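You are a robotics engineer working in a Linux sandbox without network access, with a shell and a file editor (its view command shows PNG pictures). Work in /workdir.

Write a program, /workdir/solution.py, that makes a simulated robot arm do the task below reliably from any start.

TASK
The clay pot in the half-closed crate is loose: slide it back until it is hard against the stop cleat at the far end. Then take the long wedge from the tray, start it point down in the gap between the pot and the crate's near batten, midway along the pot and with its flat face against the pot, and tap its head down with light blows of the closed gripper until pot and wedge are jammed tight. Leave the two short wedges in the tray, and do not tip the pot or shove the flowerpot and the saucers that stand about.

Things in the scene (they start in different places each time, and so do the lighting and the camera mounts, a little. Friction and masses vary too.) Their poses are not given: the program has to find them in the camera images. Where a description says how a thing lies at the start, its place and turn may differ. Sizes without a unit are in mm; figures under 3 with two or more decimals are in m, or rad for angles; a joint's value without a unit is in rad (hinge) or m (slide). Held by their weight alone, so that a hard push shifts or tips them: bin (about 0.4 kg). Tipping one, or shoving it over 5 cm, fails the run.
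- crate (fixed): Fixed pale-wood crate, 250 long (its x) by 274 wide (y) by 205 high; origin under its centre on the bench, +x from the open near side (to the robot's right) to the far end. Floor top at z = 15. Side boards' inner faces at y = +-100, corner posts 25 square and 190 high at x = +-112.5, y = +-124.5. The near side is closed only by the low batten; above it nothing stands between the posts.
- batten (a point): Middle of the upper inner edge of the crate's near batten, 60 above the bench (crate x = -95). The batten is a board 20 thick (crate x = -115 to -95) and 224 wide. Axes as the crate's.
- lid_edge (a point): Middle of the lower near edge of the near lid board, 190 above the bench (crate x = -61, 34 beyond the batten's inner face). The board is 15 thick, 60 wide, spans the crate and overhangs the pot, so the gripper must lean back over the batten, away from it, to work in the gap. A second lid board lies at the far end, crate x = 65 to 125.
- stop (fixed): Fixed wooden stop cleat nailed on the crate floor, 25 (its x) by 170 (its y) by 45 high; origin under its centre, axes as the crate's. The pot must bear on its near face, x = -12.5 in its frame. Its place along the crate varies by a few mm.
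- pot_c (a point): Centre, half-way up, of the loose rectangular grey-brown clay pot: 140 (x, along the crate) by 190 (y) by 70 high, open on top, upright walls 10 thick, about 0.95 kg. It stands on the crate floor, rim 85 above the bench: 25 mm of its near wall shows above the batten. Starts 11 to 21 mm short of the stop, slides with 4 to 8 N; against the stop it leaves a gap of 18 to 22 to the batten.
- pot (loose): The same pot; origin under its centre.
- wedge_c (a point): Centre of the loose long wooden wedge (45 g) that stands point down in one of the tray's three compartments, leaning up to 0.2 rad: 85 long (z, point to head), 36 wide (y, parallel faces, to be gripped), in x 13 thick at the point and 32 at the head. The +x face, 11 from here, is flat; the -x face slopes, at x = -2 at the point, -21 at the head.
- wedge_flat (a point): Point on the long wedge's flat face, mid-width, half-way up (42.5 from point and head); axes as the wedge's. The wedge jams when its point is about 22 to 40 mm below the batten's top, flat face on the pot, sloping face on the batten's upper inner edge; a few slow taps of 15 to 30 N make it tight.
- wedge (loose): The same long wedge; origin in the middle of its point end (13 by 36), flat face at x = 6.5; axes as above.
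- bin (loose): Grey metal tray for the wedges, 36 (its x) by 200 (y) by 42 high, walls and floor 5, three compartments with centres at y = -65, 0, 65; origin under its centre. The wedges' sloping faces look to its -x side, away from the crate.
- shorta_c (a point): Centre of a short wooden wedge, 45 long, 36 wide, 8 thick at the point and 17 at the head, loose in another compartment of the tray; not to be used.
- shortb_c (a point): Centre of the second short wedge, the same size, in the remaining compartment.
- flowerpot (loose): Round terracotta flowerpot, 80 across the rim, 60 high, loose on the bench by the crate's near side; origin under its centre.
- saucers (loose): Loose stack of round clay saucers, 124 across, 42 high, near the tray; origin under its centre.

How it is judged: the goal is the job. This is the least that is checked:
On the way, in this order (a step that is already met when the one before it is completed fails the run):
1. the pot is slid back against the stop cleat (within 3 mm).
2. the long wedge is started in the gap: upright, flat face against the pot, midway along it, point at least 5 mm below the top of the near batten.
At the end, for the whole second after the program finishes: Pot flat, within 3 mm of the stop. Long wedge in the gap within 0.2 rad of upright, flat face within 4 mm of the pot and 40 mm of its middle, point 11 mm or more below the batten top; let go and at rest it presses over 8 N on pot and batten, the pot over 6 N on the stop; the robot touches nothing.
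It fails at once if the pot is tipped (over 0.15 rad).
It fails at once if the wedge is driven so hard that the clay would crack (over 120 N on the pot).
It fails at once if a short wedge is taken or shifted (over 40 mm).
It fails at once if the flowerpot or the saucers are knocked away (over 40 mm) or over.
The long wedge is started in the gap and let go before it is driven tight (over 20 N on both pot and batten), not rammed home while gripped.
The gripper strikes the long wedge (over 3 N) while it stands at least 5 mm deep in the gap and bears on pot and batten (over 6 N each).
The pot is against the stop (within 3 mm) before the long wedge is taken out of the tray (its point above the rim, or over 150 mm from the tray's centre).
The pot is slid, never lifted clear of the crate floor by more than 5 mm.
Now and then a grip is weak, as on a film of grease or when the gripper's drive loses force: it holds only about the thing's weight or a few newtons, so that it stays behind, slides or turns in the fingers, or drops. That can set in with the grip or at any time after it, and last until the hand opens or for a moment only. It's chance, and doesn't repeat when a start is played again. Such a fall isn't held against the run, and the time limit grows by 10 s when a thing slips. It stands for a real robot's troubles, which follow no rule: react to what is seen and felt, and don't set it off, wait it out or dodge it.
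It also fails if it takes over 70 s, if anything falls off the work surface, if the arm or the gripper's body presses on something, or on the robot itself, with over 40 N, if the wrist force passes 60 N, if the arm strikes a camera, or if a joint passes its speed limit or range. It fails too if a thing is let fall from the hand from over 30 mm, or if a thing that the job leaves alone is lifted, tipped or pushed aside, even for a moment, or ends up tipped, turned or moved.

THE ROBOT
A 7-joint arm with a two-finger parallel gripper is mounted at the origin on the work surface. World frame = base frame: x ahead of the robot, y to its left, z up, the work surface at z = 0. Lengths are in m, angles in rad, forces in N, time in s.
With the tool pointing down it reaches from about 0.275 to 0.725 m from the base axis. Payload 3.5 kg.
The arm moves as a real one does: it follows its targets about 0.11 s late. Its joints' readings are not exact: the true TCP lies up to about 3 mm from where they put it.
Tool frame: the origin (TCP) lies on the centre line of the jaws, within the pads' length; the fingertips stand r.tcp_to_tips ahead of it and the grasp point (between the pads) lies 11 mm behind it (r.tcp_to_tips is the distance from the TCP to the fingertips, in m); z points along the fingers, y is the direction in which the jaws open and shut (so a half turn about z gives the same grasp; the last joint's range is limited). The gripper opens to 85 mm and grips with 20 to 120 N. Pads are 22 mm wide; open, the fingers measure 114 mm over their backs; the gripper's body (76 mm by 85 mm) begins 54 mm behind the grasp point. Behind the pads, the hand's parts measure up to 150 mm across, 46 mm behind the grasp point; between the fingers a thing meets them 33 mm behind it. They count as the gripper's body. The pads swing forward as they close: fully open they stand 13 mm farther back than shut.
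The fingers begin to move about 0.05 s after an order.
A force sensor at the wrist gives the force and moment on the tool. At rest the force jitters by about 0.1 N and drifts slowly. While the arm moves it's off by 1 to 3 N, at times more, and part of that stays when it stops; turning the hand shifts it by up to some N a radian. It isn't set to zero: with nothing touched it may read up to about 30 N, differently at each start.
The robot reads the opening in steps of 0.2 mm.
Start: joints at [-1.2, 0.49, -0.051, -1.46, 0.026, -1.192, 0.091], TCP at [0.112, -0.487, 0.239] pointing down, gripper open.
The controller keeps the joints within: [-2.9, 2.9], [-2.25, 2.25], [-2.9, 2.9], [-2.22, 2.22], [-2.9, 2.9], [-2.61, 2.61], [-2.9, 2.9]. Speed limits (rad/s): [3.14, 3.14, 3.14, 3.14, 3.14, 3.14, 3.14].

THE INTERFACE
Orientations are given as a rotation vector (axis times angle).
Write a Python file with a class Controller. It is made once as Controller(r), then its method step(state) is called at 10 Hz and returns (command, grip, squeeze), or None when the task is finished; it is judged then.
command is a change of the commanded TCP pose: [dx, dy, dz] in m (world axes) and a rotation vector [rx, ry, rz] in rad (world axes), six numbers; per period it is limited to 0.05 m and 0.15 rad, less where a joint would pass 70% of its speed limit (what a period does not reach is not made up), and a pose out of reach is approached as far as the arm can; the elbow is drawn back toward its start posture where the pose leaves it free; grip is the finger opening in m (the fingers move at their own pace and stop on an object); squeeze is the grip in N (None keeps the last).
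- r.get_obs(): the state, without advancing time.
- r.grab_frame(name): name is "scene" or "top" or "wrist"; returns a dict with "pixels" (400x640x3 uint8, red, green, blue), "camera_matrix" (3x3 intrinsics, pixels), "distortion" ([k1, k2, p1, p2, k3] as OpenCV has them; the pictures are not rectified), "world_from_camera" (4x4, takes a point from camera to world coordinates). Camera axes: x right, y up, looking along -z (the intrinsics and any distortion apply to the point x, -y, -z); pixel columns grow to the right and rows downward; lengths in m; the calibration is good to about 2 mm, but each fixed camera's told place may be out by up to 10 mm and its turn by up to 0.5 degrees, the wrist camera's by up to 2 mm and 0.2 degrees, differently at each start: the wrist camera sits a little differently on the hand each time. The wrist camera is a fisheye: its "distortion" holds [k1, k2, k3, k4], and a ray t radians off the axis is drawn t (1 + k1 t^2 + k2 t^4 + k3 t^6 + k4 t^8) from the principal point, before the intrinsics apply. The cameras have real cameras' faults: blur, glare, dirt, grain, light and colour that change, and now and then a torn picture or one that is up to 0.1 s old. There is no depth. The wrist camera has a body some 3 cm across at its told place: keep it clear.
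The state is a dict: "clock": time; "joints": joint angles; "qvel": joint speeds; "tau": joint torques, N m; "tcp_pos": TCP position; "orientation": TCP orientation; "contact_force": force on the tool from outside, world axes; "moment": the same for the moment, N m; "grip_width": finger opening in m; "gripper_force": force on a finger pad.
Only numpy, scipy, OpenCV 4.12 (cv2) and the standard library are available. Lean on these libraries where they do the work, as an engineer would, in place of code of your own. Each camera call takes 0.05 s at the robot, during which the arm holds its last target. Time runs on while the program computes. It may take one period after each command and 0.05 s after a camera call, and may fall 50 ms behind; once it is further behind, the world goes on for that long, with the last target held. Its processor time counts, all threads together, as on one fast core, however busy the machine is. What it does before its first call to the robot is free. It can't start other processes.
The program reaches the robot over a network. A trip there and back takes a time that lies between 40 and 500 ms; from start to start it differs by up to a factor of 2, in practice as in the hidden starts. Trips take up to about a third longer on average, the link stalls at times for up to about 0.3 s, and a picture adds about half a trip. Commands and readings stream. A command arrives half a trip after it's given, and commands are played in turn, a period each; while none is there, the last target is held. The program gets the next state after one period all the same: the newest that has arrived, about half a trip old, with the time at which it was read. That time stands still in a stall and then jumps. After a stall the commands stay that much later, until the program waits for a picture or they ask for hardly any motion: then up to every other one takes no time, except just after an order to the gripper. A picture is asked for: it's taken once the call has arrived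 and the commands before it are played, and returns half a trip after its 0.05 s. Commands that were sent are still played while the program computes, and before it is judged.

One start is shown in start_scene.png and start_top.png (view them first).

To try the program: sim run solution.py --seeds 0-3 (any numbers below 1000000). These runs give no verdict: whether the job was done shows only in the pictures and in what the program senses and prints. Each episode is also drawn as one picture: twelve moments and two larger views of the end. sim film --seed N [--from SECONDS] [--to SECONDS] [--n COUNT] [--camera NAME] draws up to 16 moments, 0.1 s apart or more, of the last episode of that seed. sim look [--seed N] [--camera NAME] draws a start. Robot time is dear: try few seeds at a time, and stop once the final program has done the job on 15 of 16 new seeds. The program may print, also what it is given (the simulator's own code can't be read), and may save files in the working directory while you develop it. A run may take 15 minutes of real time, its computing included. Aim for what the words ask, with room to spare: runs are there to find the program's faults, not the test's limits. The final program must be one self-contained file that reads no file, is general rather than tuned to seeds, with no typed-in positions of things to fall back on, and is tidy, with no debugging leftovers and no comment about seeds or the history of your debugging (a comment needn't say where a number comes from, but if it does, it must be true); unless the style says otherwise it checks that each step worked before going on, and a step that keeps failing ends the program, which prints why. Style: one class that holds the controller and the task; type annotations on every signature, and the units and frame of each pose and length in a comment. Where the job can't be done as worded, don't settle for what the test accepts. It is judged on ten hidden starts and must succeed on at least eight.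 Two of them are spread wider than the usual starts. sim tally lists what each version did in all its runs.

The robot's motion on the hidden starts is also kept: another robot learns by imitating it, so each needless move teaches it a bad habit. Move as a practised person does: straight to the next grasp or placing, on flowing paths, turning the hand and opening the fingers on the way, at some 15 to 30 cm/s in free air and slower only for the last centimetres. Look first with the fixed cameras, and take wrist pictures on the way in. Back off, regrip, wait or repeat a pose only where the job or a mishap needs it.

View /workdir/start_scene.png

View /workdir/start_top.png

```bash
cd /workdir; ls -la; sim --help; sim run --help; sim look --help; sim film --help; nproc; python3 -V
```

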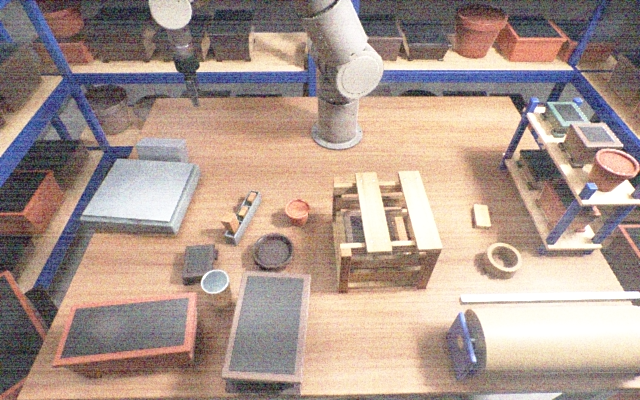

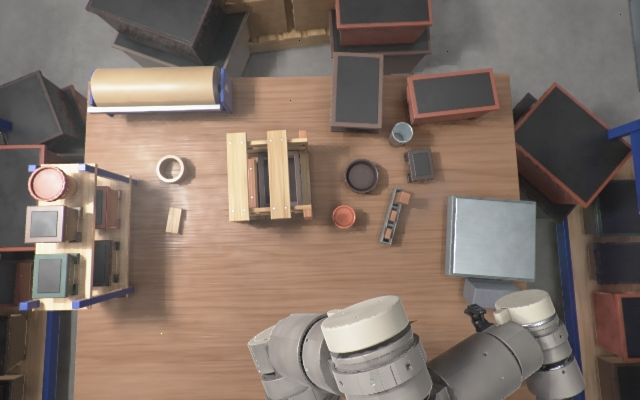

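```text
total 832
drwxr-xr-x  3 agent agent   4096 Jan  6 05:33 .
drwxr-xr-x 23 root  root    4096 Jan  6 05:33 ..
drwxr-xr-x  2 agent agent   4096 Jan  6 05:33 pics
-rw-r--r--  1 agent agent 534538 Jan  1  1970 start_scene.png
-rw-r--r--  1 agent agent 301603 Jan  1  1970 start_top.png
usage: sim [-h] {run,look,film,tally} ...

positional arguments:
  {run,look,film,tally}

options:
  -h, --help            show this help message and exit
usage: sim run [-h] [--seeds SEEDS] [--film] program

positional arguments:
  program

options:
  -h, --help     show this help message and exit
  --seeds SEEDS
  --film
usage: sim look [-h] [--seed SEED] [--camera CAMERA]

options:
  -h, --help       show this help message and exit
  --seed SEED
  --camera CAMERA
usage: sim film [-h] [--seed SEED] [--from START] [--to STOP] [--n N]
                [--camera CAMERA]

options:
  -h, --help       show this help message and exit
  --seed SEED
  --from START
  --to STOP
  --n N
  --camera CAMERA
4
Python 3.13.15
```

```bash
cd /workdir; for s in 1 2 3; do sim look --seed $s; done; sim look --seed 1 --camera wrist; ls -la pics; sim tally; python3 -c "import scipy,numpy,cv2;print(scipy.__version__,numpy.__version__,cv2.__version__)"; pip list 2>/dev/null
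```

```text
picture: /workdir/pics/look_1.png
picture: /workdir/pics/look_2.png
picture: /workdir/pics/look_3.png
picture: /workdir/pics/look_4.png
total 1292
drwxr-xr-x 2 agent agent   4096 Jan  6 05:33 .
drwxr-xr-x 3 agent agent   4096 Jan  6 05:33 ..
-rw-r--r-- 1 agent agent 322567 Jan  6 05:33 look_1.png
-rw-r--r-- 1 agent agent 343771 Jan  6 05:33 look_2.png
-rw-r--r-- 1 agent agent 333691 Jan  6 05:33 look_3.png
-rw-r--r-- 1 agent agent 311232 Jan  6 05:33 look_4.png
no runs yet
1.16.1 2.3.5 4.12.0
```

View /workdir/pics/look_1.png

View /workdir/pics/look_2.png

View /workdir/pics/look_4.png

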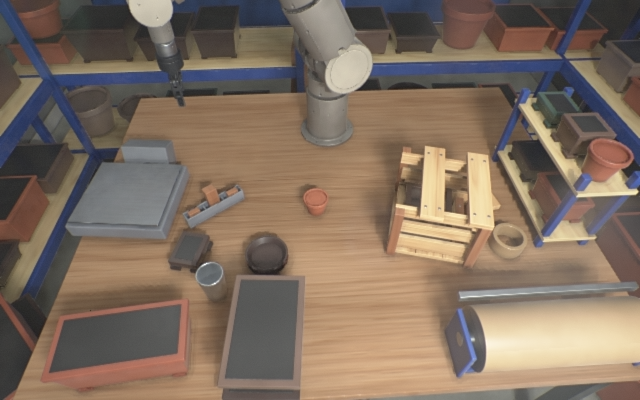

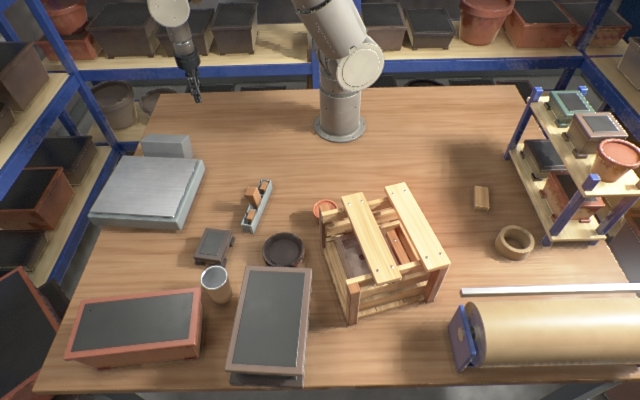

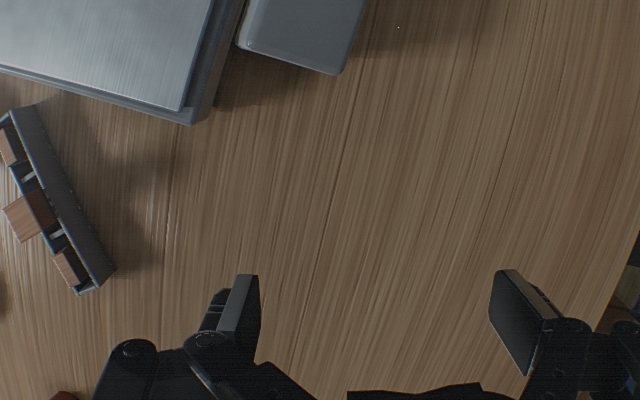

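```bash
mkdir -p /workdir/dev/data; cd /workdir; cat > dev/cap.py <<'E'
import numpy as np, pickle, time, os
class Controller:
    def __init__(s,r):
        s.r=r
    def step(s,st):
        out={'st':st}
        for n in ('top','scene','wrist'):
            out[n]=s.r.grab_frame(n)
            print(n,s.r.get_obs()['clock'])
        k=len(os.listdir('/workdir/dev/data'))
        pickle.dump(out,open(f'/workdir/dev/data/c{k:02d}.pkl','wb'))
        if k==0:
            print(st, s.r.tcp_to_tips, dir(s.r))
            for n in ('top','scene','wrist'): print({a:b for a,b in out[n].items() if a!='pixels'})
        return None
E
time sim run dev/cap.py --seeds 0-0; ls dev/data pics
```

```text
seed 0: ran (1.77 s)
  peaks (forces smoothed over 0.04 s; joint_speed as a share of its limit): {'wrist_N': 0.06, 'joint_speed': 0.0}
  printed:
    top 0.1167
    scene 0.2667
    wrist 0.4417
    {'clock': 0.0, 'joints': array([-1.1995905 ,  0.48994438, -0.04892749, -1.46661678,  0.02671121,
           -1.19230715,  0.0911087 ]), 'qvel': array([-0.00093973, -0.00146071, -0.00106732,  0.00027576,  0.00141982,
            0.00344334,  0.00039226]), 'tau': array([-4.61866736e-02, -7.51655099e+01, -7.47358700e+00,  2.29688701e+01,
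           -1.98924643e+00, -1.84257344e-03,  4.46908240e-02]), 'tcp_pos': array([ 0.11213651, -0.48418139,  0.23704442]), 'orientation': array([-2.45462843,  1.95249846,  0.00725229]), 'contact_force': array([  8.8391124 ,  17.29991468, -28.99720402]), 'moment': array([ 0.6048189 , -0.02448488,  0.16850682]), 'gripper_force': 0.0, 'grip_width': 0.085466} 0.008 ['Unreachable', '__class__', '__delattr__', '__dict__', '__dir__', '__doc__', '__eq__', '__format__', '__ge__', '__getattribute__', '__getstate__', '__gt__', '__hash__', '__init__', '__init_subclass__', '__le__', '__lt__', '__module__', '__ne__', '__new__', '__reduce__', '__reduce_ex__', '__repr__', '__setattr__', '__sizeof__', '__str__', '__subclasshook__', '__weakref__', 'get_obs', 'grab_frame', 'tcp_to_tips']
    {'camera_matrix': array([[361.84166667,   0.        , 319.43333333],
           [  0.        , 361.36666667, 198.23333333],
           [  0.        ,   0.        ,   1.        ]]), 'distortion': array([-0.05131,  0.06301, -0.00028,  0.00131, -0.0217 ]), 'world_from_camera': array([[-0.01018618,  0.99492837, -0.10006892,  0.38904527],
           [-0.99994668, -0.00996544,  0.00270557, -0.06024165],
           [ 0.00169462,  0.10009115,  0.99497683,  1.26736356],
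           [ 0.        ,  0.        ,  0.        ,  1.        ]])}
    {'camera_matrix': array([[390.7 ,   0.  , 324.14],
           [  0.  , 390.15, 202.49],
           [  0.  ,   0.  ,   1.  ]]), 'distortion': array([-0.05513,  0.06234, -0.00062,  0.00087, -0.02063]), 'world_from_camera': array([[ 0.02176086, -0.77019739,  0.63743427,  1.22418974],
           [ 0.99972968,  0.01154224, -0.02018274, -0.06986596],
           [ 0.00818728,  0.63770116,  0.77024036,  1.02151006],
           [ 0.        ,  0.        ,  0.        ,  1.        ]])}
    {'camera_matrix': array([[419.3,   0. , 319.5],
           [  0. , 419. , 199.5],
           [  0. ,   0. ,   1. ]]), 'distortion': array([-0.012,  0.   ,  0.   ,  0.   ]), 'world_from_camera': array([[-0.97446802,  0.21475441,  0.06551808,  0.15209761],
           [-0.22451758, -0.92944302, -0.29279264, -0.55362866],
           [-0.00198319, -0.30002702,  0.95392864,  0.37172252],
           [ 0.        ,  0.        ,  0.        ,  1.        ]])}
1 run
dev/data:
c00.pkl

pics:
look_1.png
look_2.png
look_3.png
look_4.png

real	0m3.433s
user	0m0.019s
sys	0m0.003s
```

```bash
cd /workdir; sim run dev/cap.py --seeds 1-15 | grep -E "seed|wrist 0"; cat > dev/mont.py <<'E'
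import pickle,cv2,numpy as np,glob
fs=sorted(glob.glob('/workdir/dev/data/c*.pkl'))
for cam,sl in (('top',np.s_[70:290,110:470]),('scene',np.s_[110:330,170:530])):
    ims=[pickle.load(open(f,'rb'))[cam]['pixels'][sl][...,::-1] for f in fs[:16]]
    m=np.vstack([np.hstack(ims[i*4:i*4+4]) for i in range(4)])
    cv2.imwrite(f'/workdir/dev/m_{cam}.png',cv2.resize(m,None,fx=1.35,fy=1.35,interpolation=cv2.INTER_CUBIC))
E
python3 dev/mont.py
```

View /workdir/dev/m_top.png

View /workdir/dev/m_scene.png

```text
seed 1: ran (1.67 s)
    wrist 0.3583
seed 2: ran (1.77 s)
    wrist 0.4583
seed 3: ran (1.67 s)
    wrist 0.35
seed 4: ran (1.68 s)
    wrist 0.3583
seed 5: ran (1.82 s)
    wrist 0.4833
seed 6: ran (1.7 s)
    wrist 0.375
seed 7: ran (1.7 s)
    wrist 0.3667
seed 8: ran (1.69 s)
    wrist 0.3667
seed 9: ran (1.72 s)
    wrist 0.3833
seed 10: ran (1.68 s)
    wrist 0.3583
seed 11: ran (1.64 s)
    wrist 0.3167
seed 12: ran (1.72 s)
    wrist 0.3917
seed 13: ran (1.66 s)
    wrist 0.3417
seed 14: ran (1.65 s)
    wrist 0.3333
seed 15: ran (1.67 s)
    wrist 0.3417
```

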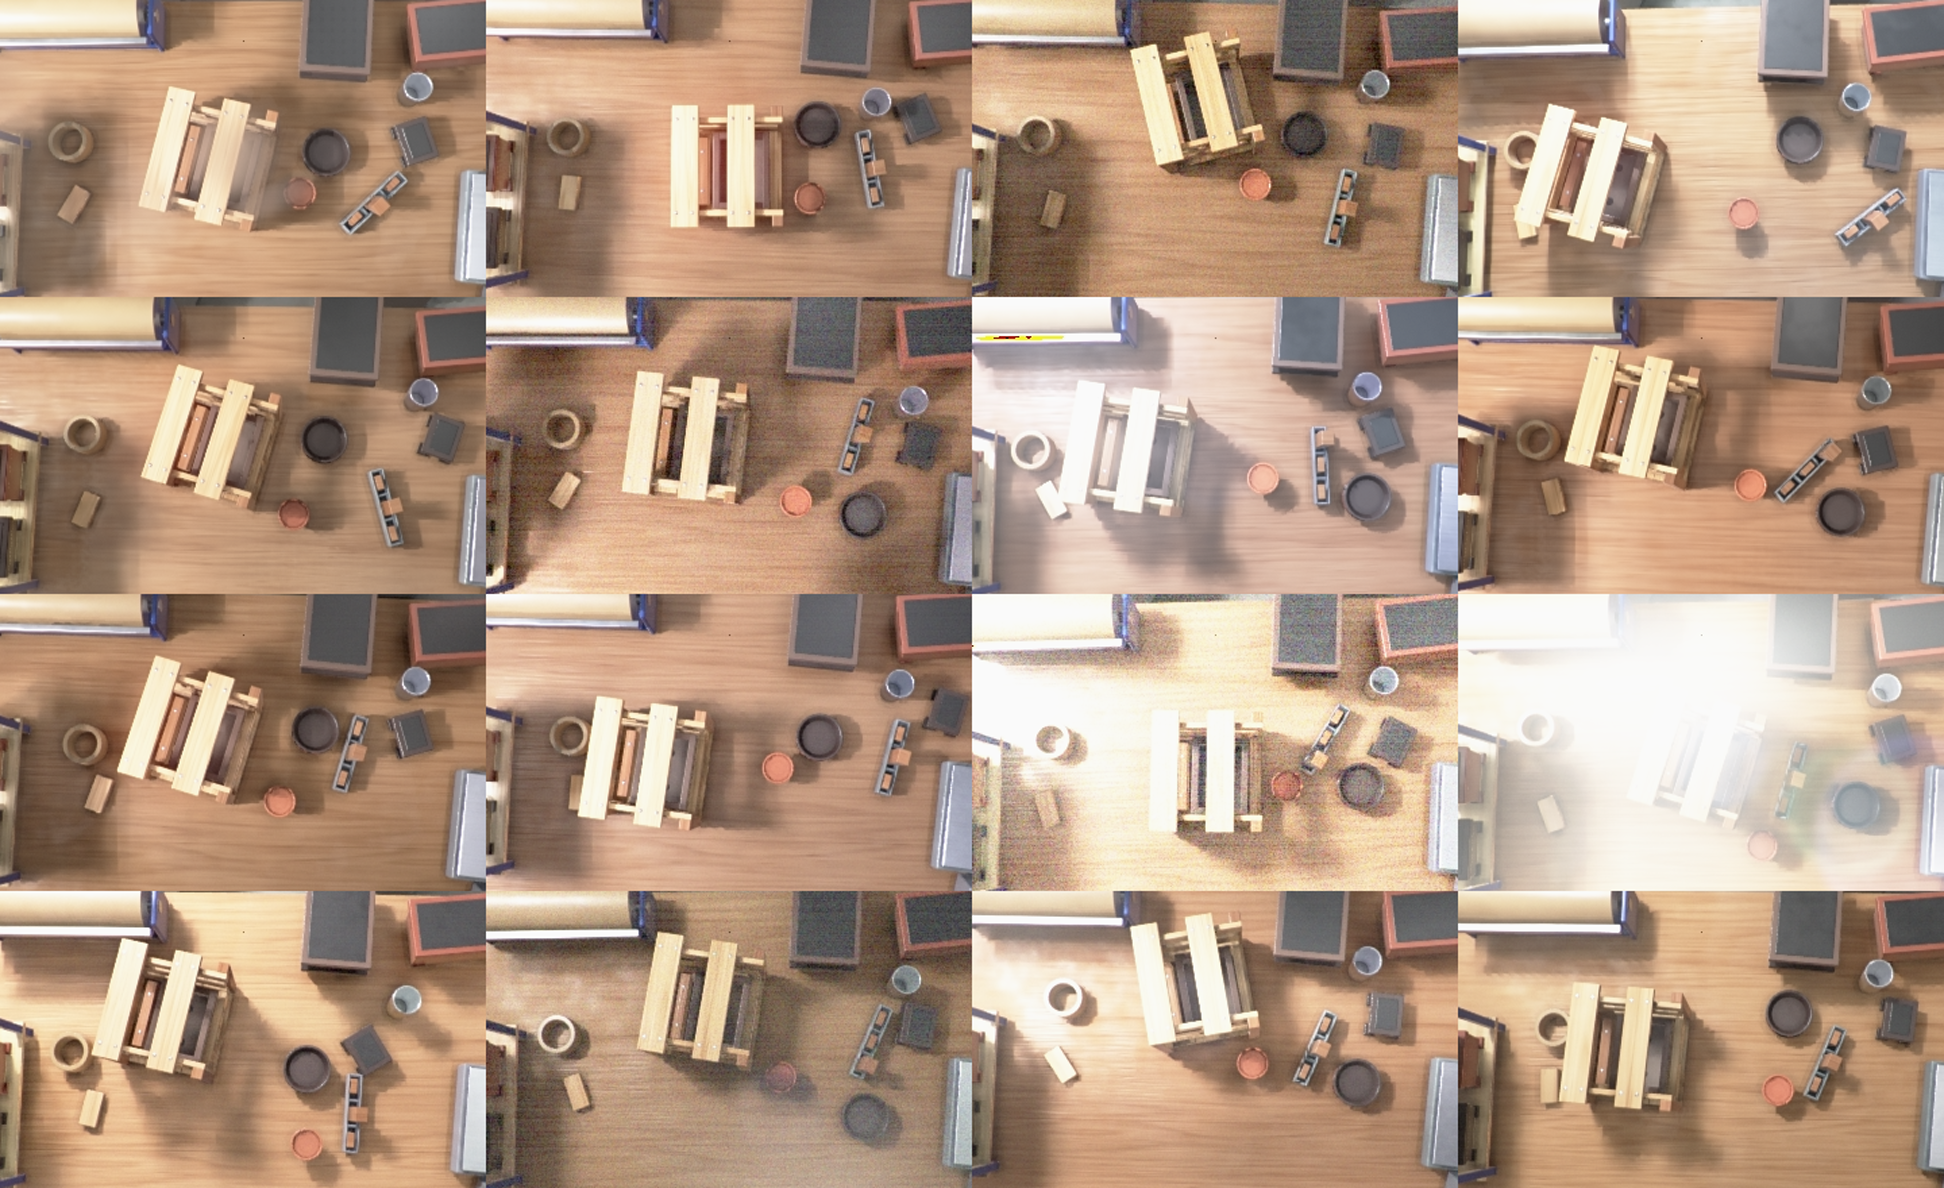

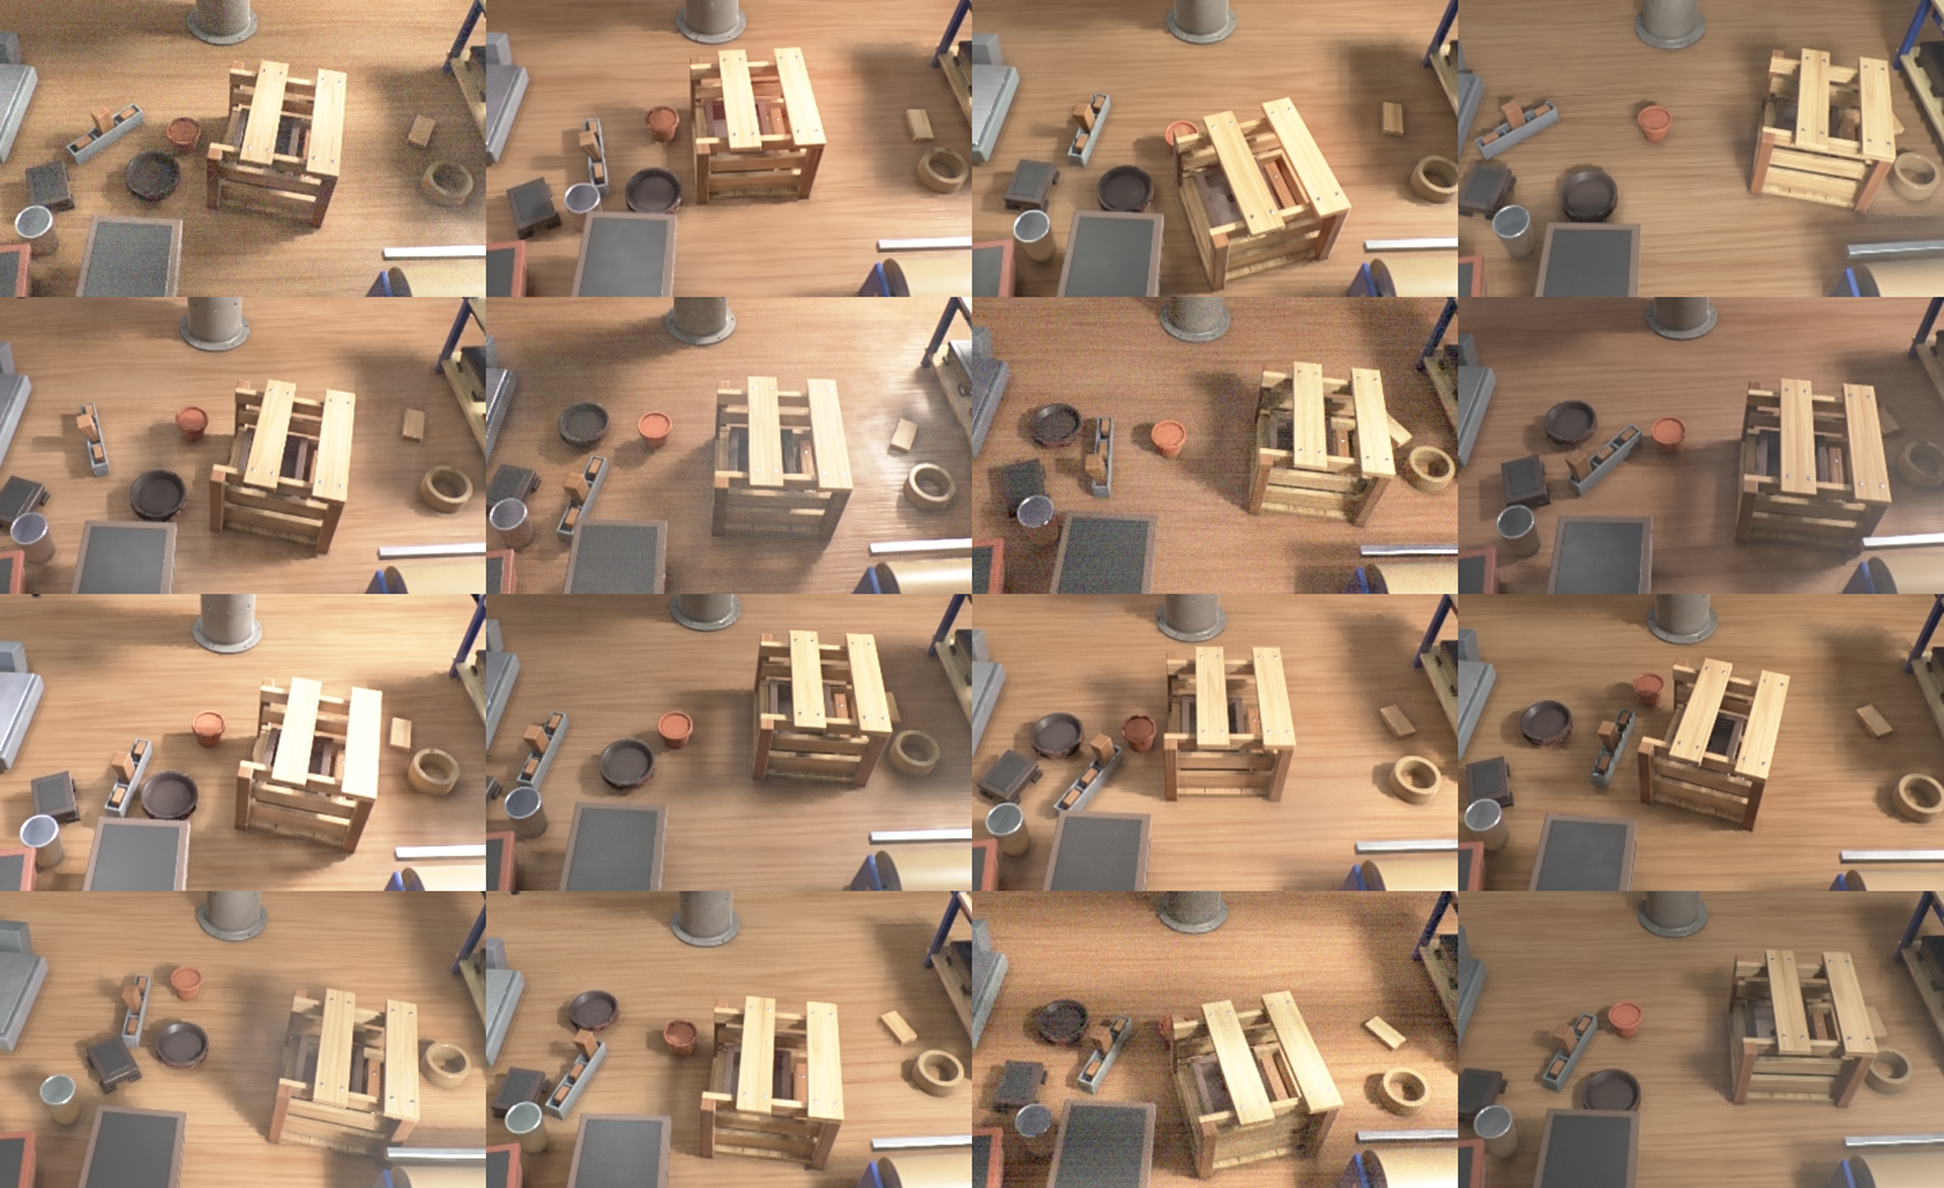

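```bash
cd /workdir; cat > dev/z.py <<'E'
import pickle,cv2,numpy as np
def L(k,c): return pickle.load(open(f'/workdir/dev/data/c{k:02d}.pkl','rb'))[c]['pixels'][...,::-1]
a=cv2.resize(L(4,'top')[110:270,200:460],None,fx=4,fy=4,interpolation=cv2.INTER_CUBIC)
b=cv2.resize(L(8,'scene')[140:320,170:430+0],None,fx=4,fy=4,interpolation=cv2.INTER_CUBIC)
c=cv2.resize(L(3,'scene')[130:290,370:530],None,fx=4,fy=4,interpolation=cv2.INTER_CUBIC)
d=cv2.resize(L(3,'scene')[140:320,160:320],None,fx=4,fy=4,interpolation=cv2.INTER_CUBIC)
cv2.imwrite('dev/z.png',np.vstack([np.hstack([a,c]),np.hstack([b,d])]))
E
python3 dev/z.py
```

View /workdir/dev/z.png

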